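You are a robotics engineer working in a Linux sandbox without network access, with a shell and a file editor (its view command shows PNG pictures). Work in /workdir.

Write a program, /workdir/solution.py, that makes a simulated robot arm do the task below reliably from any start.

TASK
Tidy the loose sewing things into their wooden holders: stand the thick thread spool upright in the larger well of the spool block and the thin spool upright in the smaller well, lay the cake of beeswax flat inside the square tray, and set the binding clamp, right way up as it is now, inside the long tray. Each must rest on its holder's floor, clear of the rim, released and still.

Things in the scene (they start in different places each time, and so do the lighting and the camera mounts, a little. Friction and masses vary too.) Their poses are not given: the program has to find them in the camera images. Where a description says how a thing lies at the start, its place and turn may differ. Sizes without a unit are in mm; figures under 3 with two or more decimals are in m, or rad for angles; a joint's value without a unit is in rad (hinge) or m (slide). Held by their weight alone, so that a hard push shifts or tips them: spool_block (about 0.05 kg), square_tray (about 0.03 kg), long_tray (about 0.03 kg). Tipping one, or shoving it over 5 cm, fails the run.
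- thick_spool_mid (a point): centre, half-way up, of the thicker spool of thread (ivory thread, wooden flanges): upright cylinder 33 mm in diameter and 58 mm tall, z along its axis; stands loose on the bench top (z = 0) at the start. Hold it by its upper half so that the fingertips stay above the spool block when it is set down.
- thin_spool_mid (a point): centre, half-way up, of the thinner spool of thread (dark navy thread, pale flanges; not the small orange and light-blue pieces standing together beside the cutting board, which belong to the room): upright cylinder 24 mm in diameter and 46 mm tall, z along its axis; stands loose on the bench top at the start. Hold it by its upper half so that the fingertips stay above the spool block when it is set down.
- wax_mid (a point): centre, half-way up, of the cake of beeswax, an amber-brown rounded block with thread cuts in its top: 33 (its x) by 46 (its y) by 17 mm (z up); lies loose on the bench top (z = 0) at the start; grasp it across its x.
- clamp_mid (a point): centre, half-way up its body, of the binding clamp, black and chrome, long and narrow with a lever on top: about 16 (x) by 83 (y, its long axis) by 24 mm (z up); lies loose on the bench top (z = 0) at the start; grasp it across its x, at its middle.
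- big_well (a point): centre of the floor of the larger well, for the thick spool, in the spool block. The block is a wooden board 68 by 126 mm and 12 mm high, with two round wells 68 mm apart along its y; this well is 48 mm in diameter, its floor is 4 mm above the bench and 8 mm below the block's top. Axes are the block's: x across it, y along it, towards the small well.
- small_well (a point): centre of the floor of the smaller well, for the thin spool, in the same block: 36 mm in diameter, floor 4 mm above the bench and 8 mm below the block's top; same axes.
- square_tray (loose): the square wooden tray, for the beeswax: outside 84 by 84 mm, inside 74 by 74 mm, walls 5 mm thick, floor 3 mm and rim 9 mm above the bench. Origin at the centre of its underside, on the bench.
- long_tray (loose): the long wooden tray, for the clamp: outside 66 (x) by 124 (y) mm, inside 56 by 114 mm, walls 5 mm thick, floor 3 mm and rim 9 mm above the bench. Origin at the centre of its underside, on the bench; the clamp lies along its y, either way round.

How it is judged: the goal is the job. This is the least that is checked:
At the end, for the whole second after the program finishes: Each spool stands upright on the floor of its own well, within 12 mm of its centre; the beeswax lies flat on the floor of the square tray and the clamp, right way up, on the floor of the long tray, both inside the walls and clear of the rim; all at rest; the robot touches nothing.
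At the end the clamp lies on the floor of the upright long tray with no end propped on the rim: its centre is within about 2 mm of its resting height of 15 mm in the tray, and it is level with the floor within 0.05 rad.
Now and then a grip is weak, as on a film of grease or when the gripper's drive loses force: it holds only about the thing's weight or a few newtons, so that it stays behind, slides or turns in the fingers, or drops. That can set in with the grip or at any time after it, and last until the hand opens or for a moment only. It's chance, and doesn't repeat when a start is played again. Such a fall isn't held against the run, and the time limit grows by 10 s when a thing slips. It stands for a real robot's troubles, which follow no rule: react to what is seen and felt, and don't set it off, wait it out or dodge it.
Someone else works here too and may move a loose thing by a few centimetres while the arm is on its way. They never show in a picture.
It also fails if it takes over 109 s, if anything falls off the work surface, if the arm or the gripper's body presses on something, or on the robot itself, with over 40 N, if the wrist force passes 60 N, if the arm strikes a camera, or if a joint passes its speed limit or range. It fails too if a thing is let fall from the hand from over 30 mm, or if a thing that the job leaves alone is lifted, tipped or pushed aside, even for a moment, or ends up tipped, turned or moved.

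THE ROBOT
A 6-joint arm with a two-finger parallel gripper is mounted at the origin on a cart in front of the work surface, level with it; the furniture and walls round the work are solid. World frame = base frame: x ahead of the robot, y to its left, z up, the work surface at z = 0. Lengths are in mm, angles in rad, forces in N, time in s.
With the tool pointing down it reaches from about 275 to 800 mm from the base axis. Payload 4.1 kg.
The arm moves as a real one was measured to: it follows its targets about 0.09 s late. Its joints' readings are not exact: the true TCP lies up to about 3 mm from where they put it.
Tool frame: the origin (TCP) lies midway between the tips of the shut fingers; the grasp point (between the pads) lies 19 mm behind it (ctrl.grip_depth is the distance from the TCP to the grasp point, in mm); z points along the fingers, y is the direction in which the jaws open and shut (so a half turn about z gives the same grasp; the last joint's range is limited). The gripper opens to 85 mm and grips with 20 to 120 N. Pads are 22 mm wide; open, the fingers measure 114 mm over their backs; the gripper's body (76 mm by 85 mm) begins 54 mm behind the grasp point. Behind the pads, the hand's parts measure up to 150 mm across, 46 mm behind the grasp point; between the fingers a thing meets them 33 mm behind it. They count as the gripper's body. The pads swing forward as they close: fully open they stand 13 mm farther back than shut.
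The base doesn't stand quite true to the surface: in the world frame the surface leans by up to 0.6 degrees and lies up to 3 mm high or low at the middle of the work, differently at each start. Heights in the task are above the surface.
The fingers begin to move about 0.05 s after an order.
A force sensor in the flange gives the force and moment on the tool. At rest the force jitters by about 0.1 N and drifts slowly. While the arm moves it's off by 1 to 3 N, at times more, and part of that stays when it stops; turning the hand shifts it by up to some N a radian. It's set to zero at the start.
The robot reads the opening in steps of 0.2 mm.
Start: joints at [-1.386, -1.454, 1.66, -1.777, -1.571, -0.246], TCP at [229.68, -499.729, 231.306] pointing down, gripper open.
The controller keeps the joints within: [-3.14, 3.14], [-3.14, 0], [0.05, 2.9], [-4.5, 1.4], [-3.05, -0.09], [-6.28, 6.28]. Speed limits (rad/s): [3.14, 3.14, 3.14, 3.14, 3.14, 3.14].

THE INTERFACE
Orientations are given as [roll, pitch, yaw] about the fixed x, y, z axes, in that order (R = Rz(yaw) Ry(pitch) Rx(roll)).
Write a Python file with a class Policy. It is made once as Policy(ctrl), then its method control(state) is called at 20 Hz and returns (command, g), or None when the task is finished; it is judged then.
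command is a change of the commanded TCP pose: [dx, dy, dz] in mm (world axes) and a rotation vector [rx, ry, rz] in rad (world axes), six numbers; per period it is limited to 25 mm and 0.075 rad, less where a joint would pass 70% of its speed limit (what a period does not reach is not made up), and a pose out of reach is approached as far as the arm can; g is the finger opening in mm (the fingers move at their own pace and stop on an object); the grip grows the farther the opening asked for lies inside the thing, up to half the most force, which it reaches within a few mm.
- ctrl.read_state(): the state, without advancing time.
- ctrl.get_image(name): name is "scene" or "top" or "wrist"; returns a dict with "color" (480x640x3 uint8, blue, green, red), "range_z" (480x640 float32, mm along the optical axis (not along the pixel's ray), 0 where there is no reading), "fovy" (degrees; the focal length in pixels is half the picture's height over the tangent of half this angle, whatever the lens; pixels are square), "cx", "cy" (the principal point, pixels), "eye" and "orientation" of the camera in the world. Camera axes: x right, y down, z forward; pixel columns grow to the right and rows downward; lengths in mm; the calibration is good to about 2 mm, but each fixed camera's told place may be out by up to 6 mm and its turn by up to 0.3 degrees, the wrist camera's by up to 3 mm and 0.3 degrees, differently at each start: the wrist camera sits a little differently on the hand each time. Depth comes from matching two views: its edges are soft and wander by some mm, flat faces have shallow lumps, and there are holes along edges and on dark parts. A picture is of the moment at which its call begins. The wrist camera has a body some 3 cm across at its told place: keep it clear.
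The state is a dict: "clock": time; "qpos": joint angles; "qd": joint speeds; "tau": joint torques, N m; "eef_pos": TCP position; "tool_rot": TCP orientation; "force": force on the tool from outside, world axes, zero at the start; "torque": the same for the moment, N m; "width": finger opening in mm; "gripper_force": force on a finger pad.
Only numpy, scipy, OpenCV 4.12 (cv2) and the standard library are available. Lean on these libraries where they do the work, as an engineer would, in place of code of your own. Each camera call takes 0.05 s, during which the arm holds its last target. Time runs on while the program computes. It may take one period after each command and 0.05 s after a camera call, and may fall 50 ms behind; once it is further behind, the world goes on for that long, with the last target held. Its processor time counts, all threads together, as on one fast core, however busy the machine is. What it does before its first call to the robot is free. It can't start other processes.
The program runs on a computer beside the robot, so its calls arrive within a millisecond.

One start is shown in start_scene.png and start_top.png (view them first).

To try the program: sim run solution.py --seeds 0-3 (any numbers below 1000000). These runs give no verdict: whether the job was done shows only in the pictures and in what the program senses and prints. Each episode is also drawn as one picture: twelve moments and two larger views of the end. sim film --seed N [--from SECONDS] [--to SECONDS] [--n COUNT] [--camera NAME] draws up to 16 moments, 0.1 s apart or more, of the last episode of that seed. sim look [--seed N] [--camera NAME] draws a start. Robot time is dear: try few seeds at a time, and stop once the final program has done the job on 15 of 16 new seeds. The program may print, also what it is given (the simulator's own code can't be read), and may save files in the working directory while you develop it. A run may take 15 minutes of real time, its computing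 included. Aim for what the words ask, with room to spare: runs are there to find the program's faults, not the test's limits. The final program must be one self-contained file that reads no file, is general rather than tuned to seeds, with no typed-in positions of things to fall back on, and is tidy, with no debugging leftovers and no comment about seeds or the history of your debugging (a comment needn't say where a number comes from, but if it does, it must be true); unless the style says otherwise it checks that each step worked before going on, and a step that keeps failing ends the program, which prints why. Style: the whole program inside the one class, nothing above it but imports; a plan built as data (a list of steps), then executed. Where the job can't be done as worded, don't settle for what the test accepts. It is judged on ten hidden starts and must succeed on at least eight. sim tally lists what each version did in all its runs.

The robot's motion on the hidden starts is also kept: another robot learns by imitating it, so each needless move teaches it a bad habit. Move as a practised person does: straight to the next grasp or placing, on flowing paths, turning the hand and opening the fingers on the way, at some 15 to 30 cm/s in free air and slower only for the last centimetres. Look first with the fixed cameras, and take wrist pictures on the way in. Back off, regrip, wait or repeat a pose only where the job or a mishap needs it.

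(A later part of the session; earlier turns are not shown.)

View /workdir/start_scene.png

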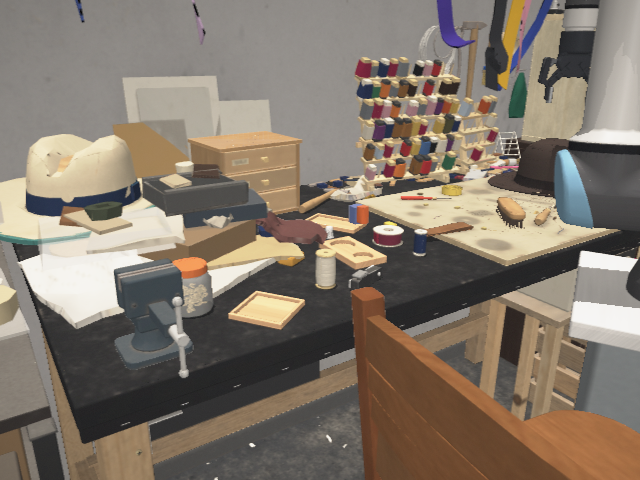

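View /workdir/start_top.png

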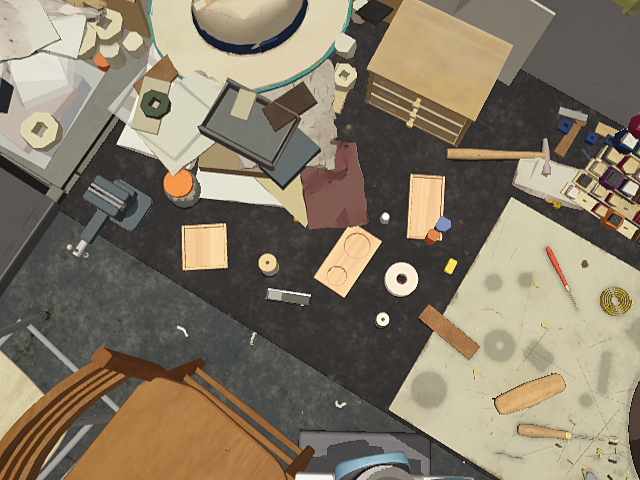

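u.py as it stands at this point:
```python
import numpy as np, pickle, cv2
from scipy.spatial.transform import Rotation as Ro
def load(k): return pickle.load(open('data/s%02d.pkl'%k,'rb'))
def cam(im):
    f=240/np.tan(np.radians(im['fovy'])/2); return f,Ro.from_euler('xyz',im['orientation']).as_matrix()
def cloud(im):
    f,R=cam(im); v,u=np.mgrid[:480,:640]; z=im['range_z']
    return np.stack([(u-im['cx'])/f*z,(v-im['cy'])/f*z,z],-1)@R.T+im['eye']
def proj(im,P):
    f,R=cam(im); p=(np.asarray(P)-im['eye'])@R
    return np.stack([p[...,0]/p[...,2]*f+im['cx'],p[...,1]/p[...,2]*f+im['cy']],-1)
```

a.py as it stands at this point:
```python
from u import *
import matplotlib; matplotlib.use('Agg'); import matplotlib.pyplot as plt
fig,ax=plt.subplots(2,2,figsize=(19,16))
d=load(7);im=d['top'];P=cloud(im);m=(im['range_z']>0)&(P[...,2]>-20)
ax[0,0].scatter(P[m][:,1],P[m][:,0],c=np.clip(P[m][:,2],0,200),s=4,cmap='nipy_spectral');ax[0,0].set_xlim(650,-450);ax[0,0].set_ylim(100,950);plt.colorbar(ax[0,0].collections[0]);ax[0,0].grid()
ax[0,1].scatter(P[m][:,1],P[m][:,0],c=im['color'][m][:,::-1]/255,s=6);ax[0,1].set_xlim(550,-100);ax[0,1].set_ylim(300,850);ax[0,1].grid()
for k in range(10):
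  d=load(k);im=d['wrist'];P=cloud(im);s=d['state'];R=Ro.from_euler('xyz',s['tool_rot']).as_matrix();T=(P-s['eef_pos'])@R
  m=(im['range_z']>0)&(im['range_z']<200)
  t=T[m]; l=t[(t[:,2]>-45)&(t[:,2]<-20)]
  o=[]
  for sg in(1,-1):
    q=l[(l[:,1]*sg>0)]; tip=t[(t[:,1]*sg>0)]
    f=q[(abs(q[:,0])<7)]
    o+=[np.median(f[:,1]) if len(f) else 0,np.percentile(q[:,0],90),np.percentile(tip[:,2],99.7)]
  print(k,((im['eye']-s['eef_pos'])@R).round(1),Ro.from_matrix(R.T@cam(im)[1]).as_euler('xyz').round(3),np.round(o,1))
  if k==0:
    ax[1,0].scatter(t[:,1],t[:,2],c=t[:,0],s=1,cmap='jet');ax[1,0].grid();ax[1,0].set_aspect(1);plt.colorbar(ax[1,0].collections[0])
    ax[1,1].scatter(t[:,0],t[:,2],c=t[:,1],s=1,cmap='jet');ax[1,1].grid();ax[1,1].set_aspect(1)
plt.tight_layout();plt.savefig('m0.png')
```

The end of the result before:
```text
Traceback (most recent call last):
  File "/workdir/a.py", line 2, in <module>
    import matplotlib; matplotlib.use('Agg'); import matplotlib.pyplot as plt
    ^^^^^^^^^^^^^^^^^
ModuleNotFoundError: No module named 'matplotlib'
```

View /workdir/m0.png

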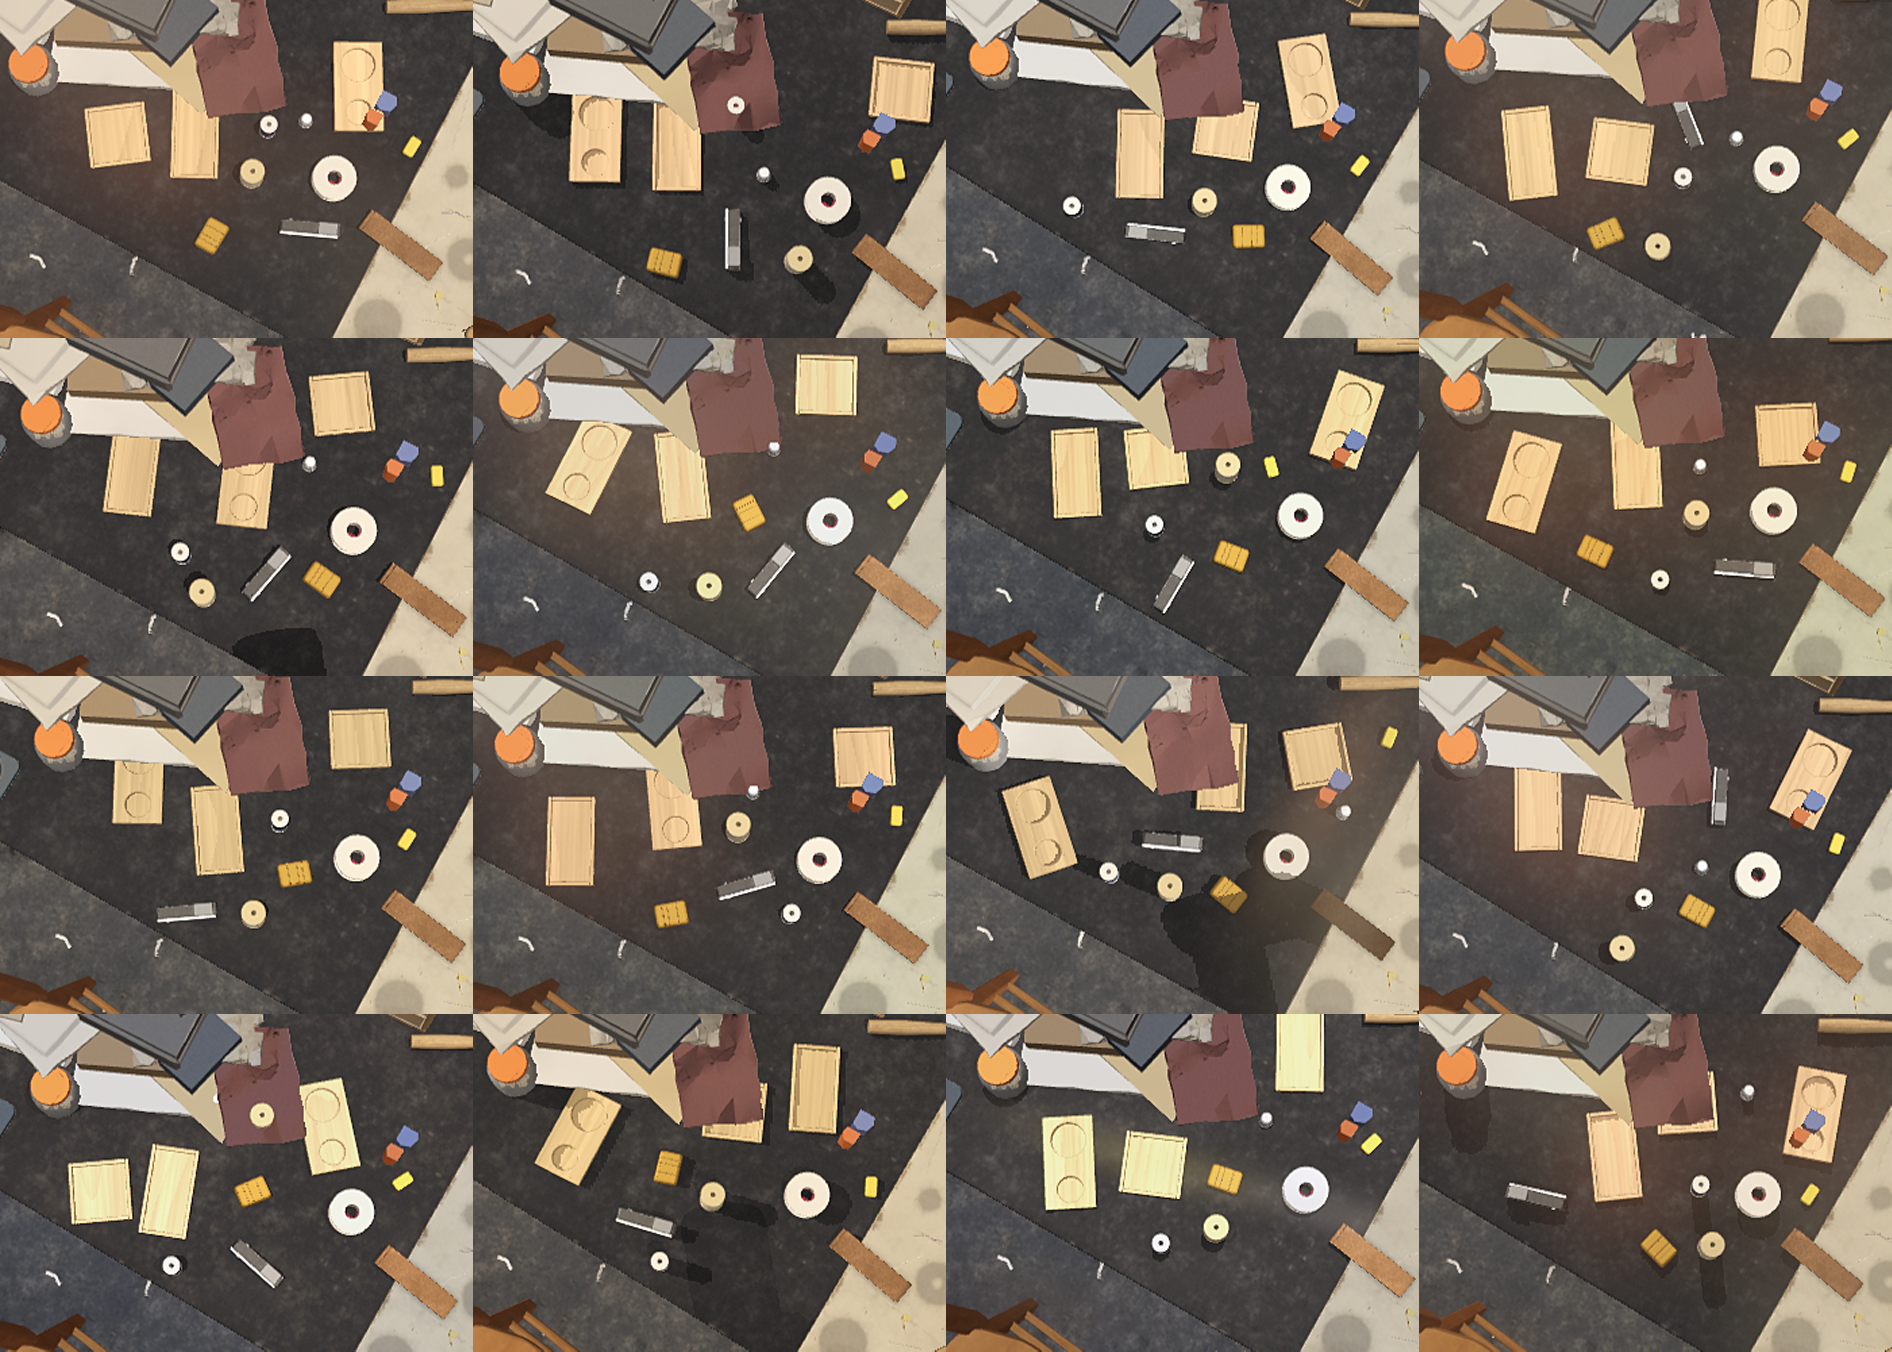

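```bash
cd /workdir; cat >> u.py <<'E'
def jet(v,lo,hi): return cv2.applyColorMap(np.clip((np.asarray(v,float)-lo)/(hi-lo)*255,0,255).astype('u1').reshape(-1,1),cv2.COLORMAP_TURBO).reshape(np.shape(v)+(3,))
def scat(a,b,c,al,bl,step,S=900,r=1):
    I=np.full((S,S,3),255,'u1'); fa=lambda a:(a-al[0])/(al[1]-al[0])*S; fb=lambda b:(b-bl[0])/(bl[1]-bl[0])*S
    u=fa(a).astype(int);v=fb(b).astype(int);m=(u>=0)&(v>=0)&(u<S-r)&(v<S-r)
    for i in range(r):
      for j in range(r): I[v[m]+i,u[m]+j]=c[m]
    for g in range(-1000,1000,step):
        cv2.line(I,(int(fa(g)),0),(int(fa(g)),S),(128,128,128));cv2.putText(I,str(g),(int(fa(g)),S-5),0,.45,(255,0,255))
        cv2.line(I,(0,int(fb(g))),(S,int(fb(g))),(128,128,128));cv2.putText(I,str(g),(0,int(fb(g))),0,.45,(255,0,255))
    return I
E
cat > a.py <<'E'
from u import *
d=load(7);im=d['top'];P=cloud(im);m=(im['range_z']>0)&(P[...,2]>-20)
A=scat(P[m][:,1],P[m][:,0],jet(P[m][:,2],0,200),(650,-450),(1100,0),100,r=2)
B=scat(P[m][:,1],P[m][:,0],im['color'][m],(550,-100),(900,250),50,r=4)
for k in range(10):
  d=load(k);im=d['wrist'];P=cloud(im);s=d['state'];R=Ro.from_euler('xyz',s['tool_rot']).as_matrix();T=(P-s['eef_pos'])@R
  m=(im['range_z']>0)&(im['range_z']<200)
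  t=T[m]; l=t[(t[:,2]>-45)&(t[:,2]<-20)]
  o=[]
  for sg in(1,-1):
    q=l[(l[:,1]*sg>0)]; tip=t[(t[:,1]*sg>0)]
    f=q[(abs(q[:,0])<7)]
    o+=[np.median(f[:,1]) if len(f) else 0,np.percentile(q[:,0],90),np.percentile(tip[:,2],99.7)]
  print(k,((im['eye']-s['eef_pos'])@R).round(1),Ro.from_matrix(R.T@cam(im)[1]).as_euler('xyz').round(3),np.round(o,1))
  if k==0:
    C=scat(t[:,1],t[:,2],jet(t[:,0],-20,40),(-90,90),(-150,30),10,r=2)
    D=scat(t[:,0],t[:,2],jet(t[:,1],-80,80),(-90,90),(-150,30),10,r=2)
cv2.imwrite('m0.png',np.vstack([np.hstack([A,B]),np.hstack([C,D])]))
E
python3 a.py
```

View /workdir/m0.png

```text
0 [  79.1   23.1 -141.5] [-3.160e-01  1.000e-03  1.571e+00] [ 52.7   8.7 -10.5 -42.1   8.4  -4.2]
1 [  79.1   23.1 -141.5] [-3.160e-01  1.000e-03  1.571e+00] [ 52.   10.7  -9.9 -42.8  10.5  -7.4]
2 [  79.1   23.1 -141.5] [-3.160e-01  1.000e-03  1.571e+00] [ 51.7   8.1  -2.1 -42.6   8.2  -3.6]
3 [  79.1   23.1 -141.5] [-3.160e-01  1.000e-03  1.571e+00] [ 49.6   9.3  12.4 -44.9   9.   -8.2]
4 [  79.1   23.1 -141.5] [-3.160e-01  1.000e-03  1.571e+00] [ 51.7  10.8  86.6 -43.   10.3  -4.3]
5 [  79.1   23.2 -141.5] [-3.160e-01  1.000e-03  1.571e+00] [ 43.3  12.5 -11.  -42.   12.5  -0.6]
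6 [  79.1   23.2 -141.5] [-3.160e-01  1.000e-03  1.571e+00] [ 52.7  10.6  89.2 -41.9  10.2  -3.1]
7 [  79.1   23.1 -141.5] [-3.160e-01  1.000e-03  1.571e+00] [ 50.3  10.5 -12.2 -43.7  10.   -5.4]
8 [  79.1   23.1 -141.5] [-3.160e-01  1.000e-03  1.571e+00] [ 50.6   9.7 -11.7 -44.    9.7  -6.3]
9 [  79.1   23.2 -141.5] [-3.160e-01  1.000e-03  1.571e+00] [ 52.9  10.4  89.1 -41.9  10.1  -0.4]
```

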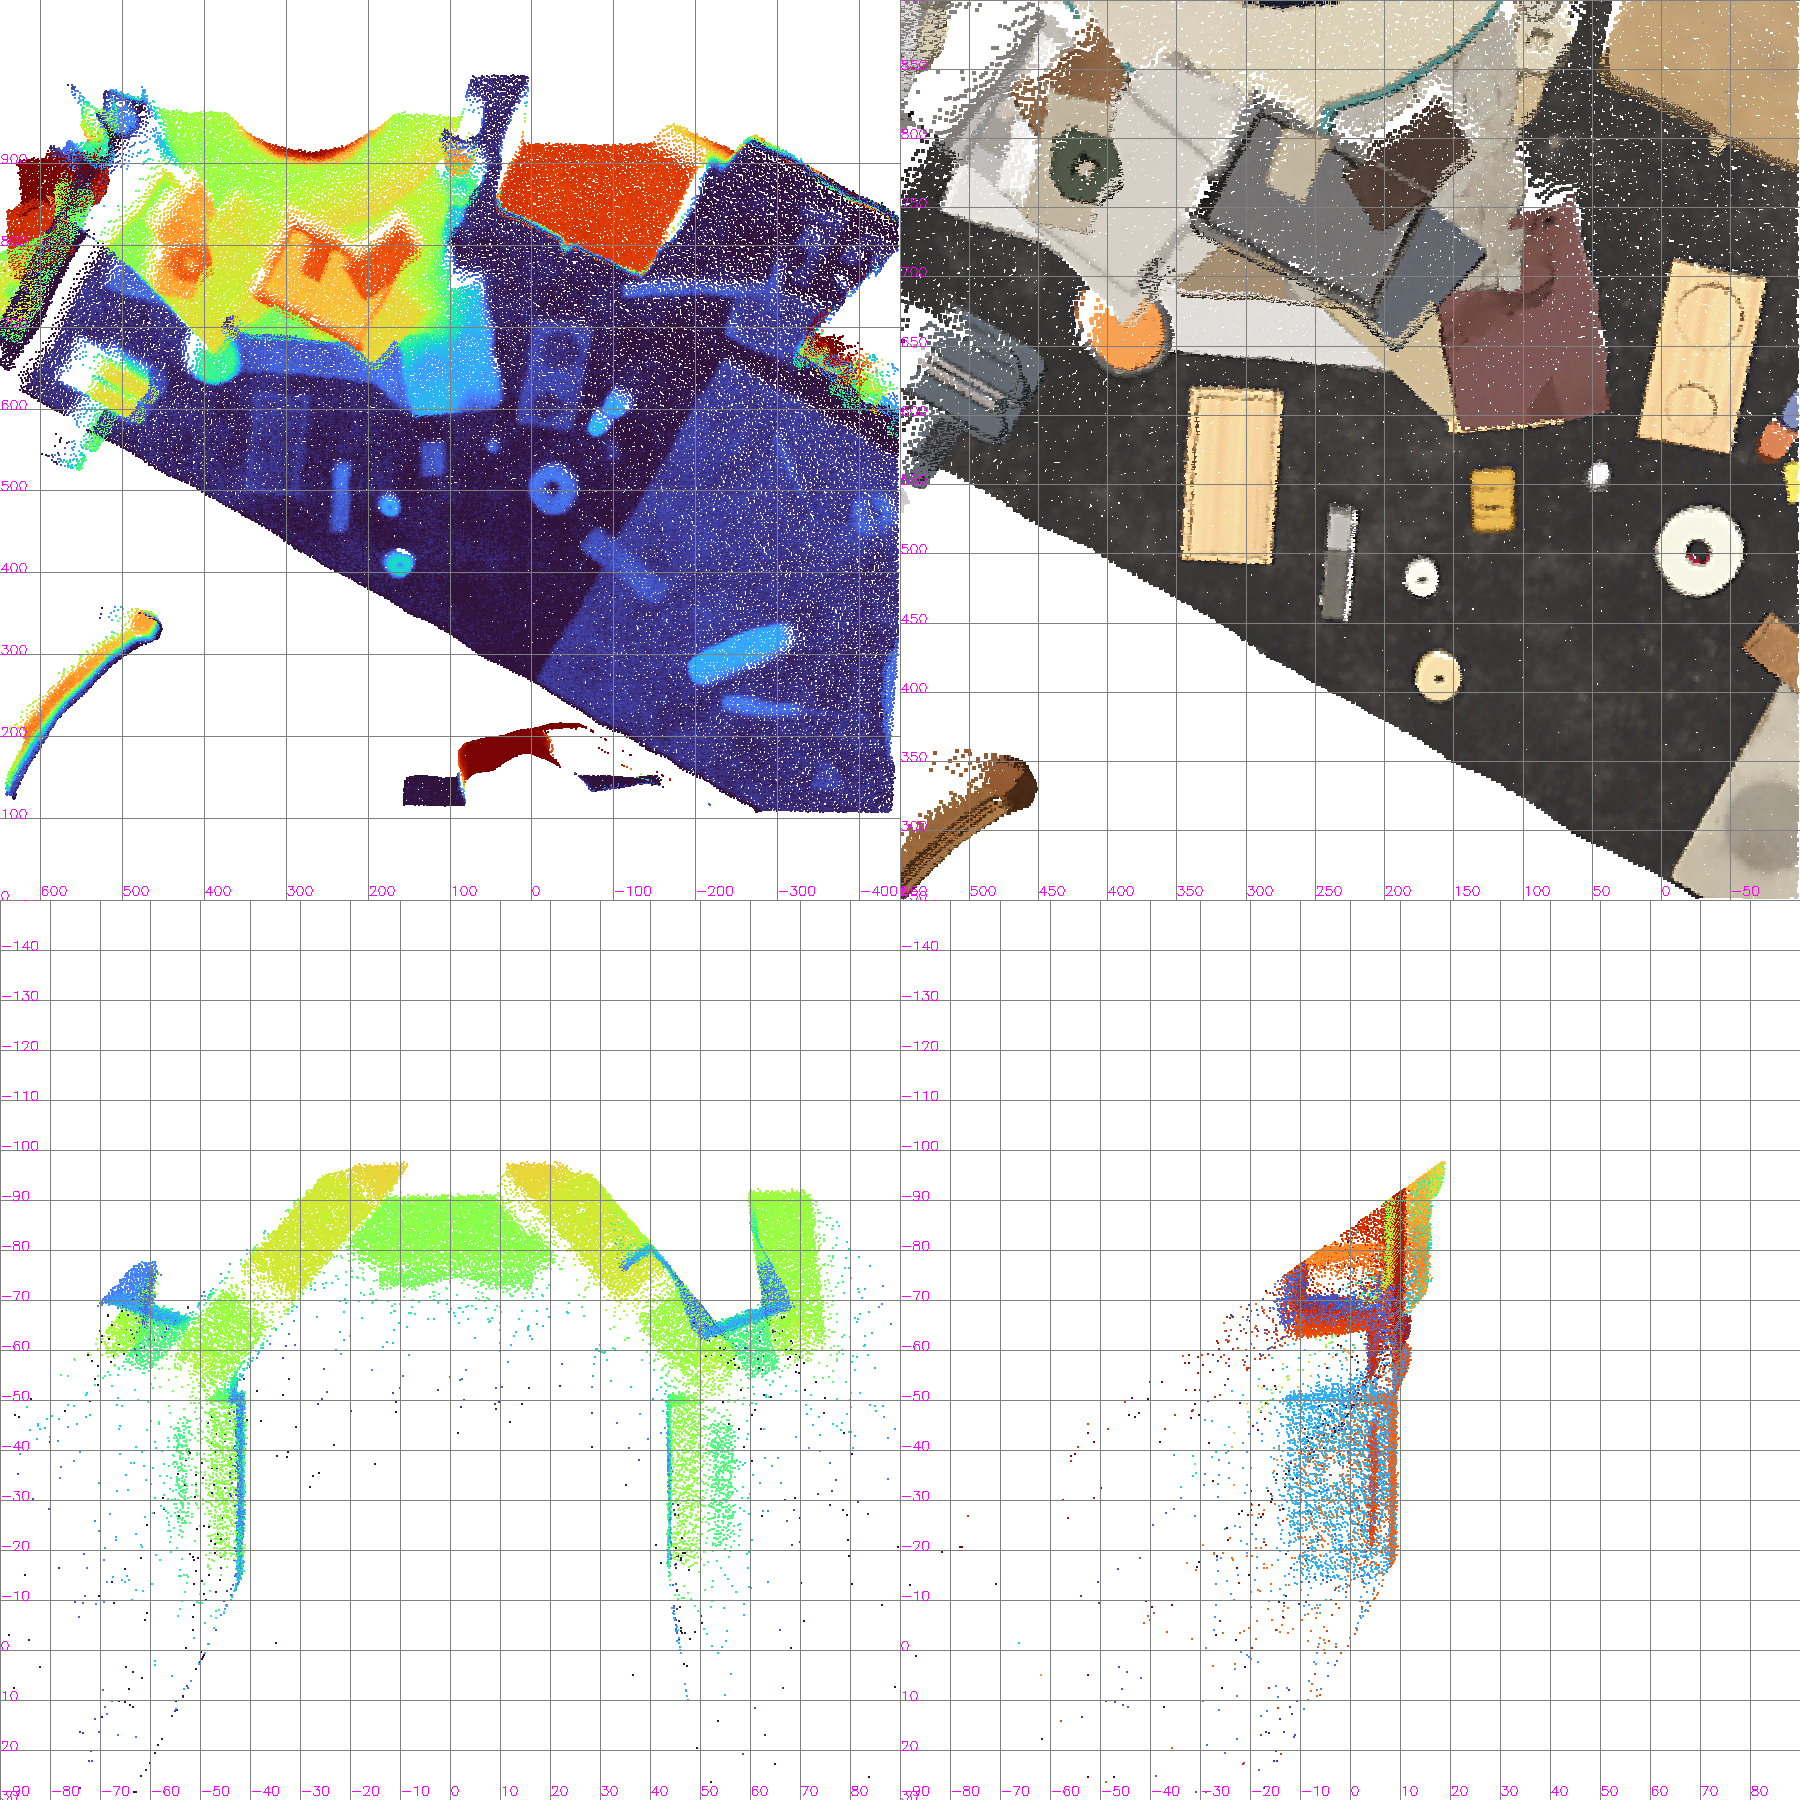

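```bash
cd /workdir; cat > grab2.py <<'E'
import numpy as np, pickle, os
from scipy.spatial.transform import Rotation as Ro
def rot(yaw,tilt): return Ro.from_euler('z',yaw)*Ro.from_euler('y',tilt)*Ro.from_euler('x',np.pi)
class Policy:
    def __init__(s, ctrl):
        s.c=ctrl; s.d={n:ctrl.get_image(n) for n in ("top","scene","wrist")}
        st=ctrl.read_state(); s.d['state']=st; s.d['w']=[]; s.d['log']=[]
        s.p=st['eef_pos'].copy(); s.a=np.array([st['tool_rot'][2],0.]); s.g=s.run()
    def go(s,p,a,T,shots,g=85):
        p0,a0=s.p.copy(),s.a.copy(); n=int(T*20)
        for i in range(1,n+1):
            t=i/n; u=t*t*(3-2*t); q=p0+(np.array(p)-p0)*u; b=a0+(np.array(a)-a0)*u
            cmd=np.r_[q-s.p,(rot(*b)*rot(*s.a).inv()).as_rotvec()]; s.p,s.a=q,b
            yield cmd,g
            if n-i in shots:
                st=s.c.read_state(); im=s.c.get_image('wrist'); im['state']=st; s.d['w'].append(im)
    def run(s):
        yield from s.go([500,-80,110],[-np.pi+.75,.7],3.2,[14,0])
        yield from s.go([500,90,90],[-np.pi+.1,.75],1.3,[13,0])
        yield from s.go([560,110,130],[-np.pi,0],1.2,[0],55)
        yield from s.go([540,270,130],[-np.pi,0],1.,[10,0],35)
        yield from s.go([540,270,130],[-np.pi,0],.3,[0],18)
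    def control(s,st):
        s.d['log'].append(np.r_[st['clock'],s.p,st['eef_pos'],st['force'],st['width'],st['qpos']])
        r=next(s.g,None)
        if r is None: pickle.dump(s.d,open('data/s%02d.pkl'%len(os.listdir('data')),'wb'))
        return r
E
for s in 1 24 33 34 38 28; do sim run grab2.py --seeds $s-$s; done
python3 -c "
from u import *
np.set_printoptions(suppress=True,linewidth=200,precision=2)
print(np.array(load(10)['log'])[::4])
for g in range(2):
  cv2.imwrite('m%d.png'%g,np.vstack([np.hstack([load(k)['w'][i]['color'] for i in (1,3,4)]) for k in range(10+3*g,13+3*g)]))
"
```

View /workdir/m0.png

View /workdir/m1.png

```text
seed 1: ran (8.85 s)
  peaks (forces smoothed over 0.04 s; joint_speed as a share of its limit): {'wrist_N': 2.53, 'joint_speed': 0.56}
seed 1 drawn, picture: /workdir/pics/film_11_1.png
1 run
seed 24: ran (8.85 s)
  peaks (forces smoothed over 0.04 s; joint_speed as a share of its limit): {'wrist_N': 2.53, 'joint_speed': 0.56}; upsets: ['thick_spool was moved 35 mm at 2.7 s']
seed 24 drawn, picture: /workdir/pics/film_12_24.png
1 run
seed 33: ran (8.85 s)
  peaks (forces smoothed over 0.04 s; joint_speed as a share of its limit): {'wrist_N': 2.53, 'joint_speed': 0.56}; upsets: ['thick_spool was moved 18 mm at 4.1 s']
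seed 33 drawn, picture: /workdir/pics/film_13_33.png
1 run
seed 34: ran (8.85 s)
  peaks (forces smoothed over 0.04 s; joint_speed as a share of its limit): {'wrist_N': 2.53, 'joint_speed': 0.56}
seed 34 drawn, picture: /workdir/pics/film_14_34.png
1 run
seed 38: ran (8.85 s)
  peaks (forces smoothed over 0.04 s; joint_speed as a share of its limit): {'wrist_N': 2.53, 'joint_speed': 0.56}; upsets: ['thick_spool was moved 34 mm at 2.5 s']
seed 38 drawn, picture: /workdir/pics/film_15_38.png
1 run
seed 28: ran (8.85 s)
  peaks (forces smoothed over 0.04 s; joint_speed as a share of its limit): {'wrist_N': 2.53, 'joint_speed': 0.56}
seed 28 drawn, picture: /workdir/pics/film_16_28.png
1 run
[[   0.15  229.68 -499.73  231.31  229.68 -499.73  231.31    0.11   -0.01    0.     85.34   -1.39   -1.45    1.66   -1.78   -1.57   -0.25]
 [   0.35  232.72 -495.01  229.95  230.93 -497.73  230.71    0.07    0.37    0.41   85.     -1.38   -1.45    1.66   -1.77   -1.57   -0.24]
 [   0.55  241.3  -481.69  226.1   237.42 -487.68  227.82   -0.1    -0.03    0.5    85.     -1.37   -1.46    1.67   -1.76   -1.57   -0.19]
 [   0.75  254.63 -460.99  220.12  249.02 -469.76  222.62   -0.46    0.41   -1.47   85.     -1.34   -1.46    1.68   -1.74   -1.58   -0.11]
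 [   0.95  271.92 -434.14  212.36  264.83 -445.23  215.52   -0.62   -0.01   -0.26   85.     -1.3    -1.47    1.7    -1.71   -1.57    0.01]
 [   1.15  292.38 -402.38  203.17  284.18 -415.31  206.88   -1.42   -0.98   -1.61   85.     -1.25   -1.47    1.72   -1.67   -1.55    0.14]
 [   1.35  315.21 -366.92  192.93  306.16 -381.21  197.02   -1.26   -1.31   -0.49   85.     -1.2    -1.48    1.74   -1.65   -1.51    0.28]
 [   1.55  339.63 -329.01  181.97  330.04 -344.16  186.29   -1.26   -0.53   -0.86   85.     -1.16   -1.48    1.77   -1.63   -1.46    0.43]
 [   1.75  364.84 -289.86  170.66  355.01 -305.39  175.05   -2.48   -1.28   -1.73   85.     -1.11   -1.49    1.82   -1.63   -1.39    0.58]
 [   1.95  390.05 -250.72  159.34  380.3  -266.14  163.72   -1.61   -0.74   -1.94   85.     -1.07   -1.5     1.87   -1.65   -1.3     0.73]
 [   2.15  414.47 -212.8   148.38  405.1  -227.61  152.56   -2.97   -0.1    -2.37   85.     -1.03   -1.52    1.94   -1.71   -1.21    0.87]
 [   2.35  437.3  -177.35  138.14  428.64 -191.11  142.     -2.95   -0.77   -2.06   85.     -0.99   -1.53    2.02   -1.79   -1.12    1.01]
 [   2.55  457.76 -145.58  128.95  450.08 -157.77  132.35   -3.76   -0.64   -2.66   85.     -0.94   -1.55    2.09   -1.9    -1.04    1.16]
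 [   2.8   475.05 -118.73  121.2   469.36 -127.92  123.83   -4.63   -1.36   -1.82   85.     -0.9    -1.55    2.17   -2.03   -0.97    1.3 ]
 [   3.    488.38  -98.04  115.21  483.58 -105.61  117.29   -5.28   -0.89   -2.98   85.     -0.87   -1.55    2.23   -2.15   -0.92    1.42]
 [   3.2   496.96  -84.71  111.36  494.04  -89.18  112.58   -4.13   -0.36   -3.13   85.     -0.84   -1.54    2.27   -2.26   -0.89    1.52]
 [   3.4   500.    -80.    110.    499.28  -80.93  110.21   -5.15   -0.31   -2.44   85.     -0.82   -1.54    2.29   -2.32   -0.87    1.57]
 [   3.65  500.    -69.17  108.73  500.13  -75.49  109.49   -4.99   -1.35   -3.52   85.     -0.81   -1.54    2.31   -2.36   -0.87    1.61]
 [   3.85  500.    -41.62  105.48  500.2   -53.87  106.82   -4.62   -0.58   -3.28   85.     -0.77   -1.56    2.38   -2.52   -0.87    1.77]
 [   4.05  500.     -4.79  101.15  500.21  -19.96  102.62   -5.53    0.5    -2.88   85.     -0.69   -1.57    2.48   -2.78   -0.91    2.04]
 [   4.3   500.     33.9    96.6   500.22   18.97   98.08   -5.55    0.35   -3.07   85.     -0.55   -1.55    2.56   -3.08   -1.01    2.36]
 [   4.5   500.     67.02   92.7   500.     54.86   93.72   -5.87    1.75   -2.28   85.     -0.39   -1.49    2.59   -3.31   -1.17    2.65]
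 [   4.7   500.     87.14   90.34  499.95   80.93   90.86   -6.37    1.89   -3.81   85.     -0.26   -1.44    2.59   -3.43   -1.31    2.85]
 [   4.95  501.18   90.39   90.79  500.08   90.21   89.91   -6.85    1.12   -3.29   79.39   -0.2    -1.42    2.58   -3.45   -1.37    2.91]
 [   5.15  509.38   93.12   96.25  505.49   91.74   93.02   -7.07    2.06   -2.55   55.08   -0.18   -1.47    2.52   -3.29   -1.4     2.93]
 [   5.35  522.57   97.52  105.05  517.38   95.63  100.89   -7.16    0.92   -2.27   55.08   -0.13   -1.51    2.39   -2.98   -1.47    2.97]
 [   5.55  537.43  102.48  114.95  532.05  100.52  110.85   -5.96    2.19   -1.12   55.08   -0.09   -1.49    2.19   -2.63   -1.52    3.01]
 [   5.75  550.62  106.88  123.75  546.18  105.26  120.51   -5.51    3.22   -0.69   55.08   -0.06   -1.42    1.99   -2.32   -1.56    3.06]
 [   5.95  558.82  109.61  129.21  556.56  108.72  127.54   -6.18    2.9    -0.54   55.08   -0.05   -1.36    1.84   -2.1    -1.57    3.09]
 [   6.2   559.44  114.48  130.    559.98  110.81  129.92   -6.21    2.14   -0.12   49.13   -0.04   -1.33    1.78   -2.03   -1.57    3.1 ]
 [   6.4   555.68  144.56  130.    557.52  130.49  130.01   -5.9     2.29    0.68   35.02   -0.01   -1.32    1.78   -2.02   -1.57    3.14]
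 [   6.6   550.    190.    130.    552.45  171.38  130.01   -5.42    2.17   -0.5    35.02    0.07   -1.31    1.76   -2.02   -1.57    3.21]
 [   6.85  544.32  235.44  130.    546.58  218.33  129.98   -5.77    3.14   -0.61   35.02    0.15   -1.29    1.73   -2.01   -1.57    3.29]
 [   7.05  540.56  265.52  130.    541.77  255.97  130.08   -4.9     2.78   -0.76   35.02    0.22   -1.26    1.7    -2.     -1.57    3.36]
 [   7.3   540.    270.    130.    539.97  270.02  129.98   -6.03    2.09   -0.33   29.07    0.24   -1.25    1.68   -2.     -1.57    3.38]
 [   7.5   540.    270.    130.    540.01  269.99  130.01   -6.08    2.26    0.28   18.02    0.24   -1.25    1.68   -2.     -1.57    3.38]]
```

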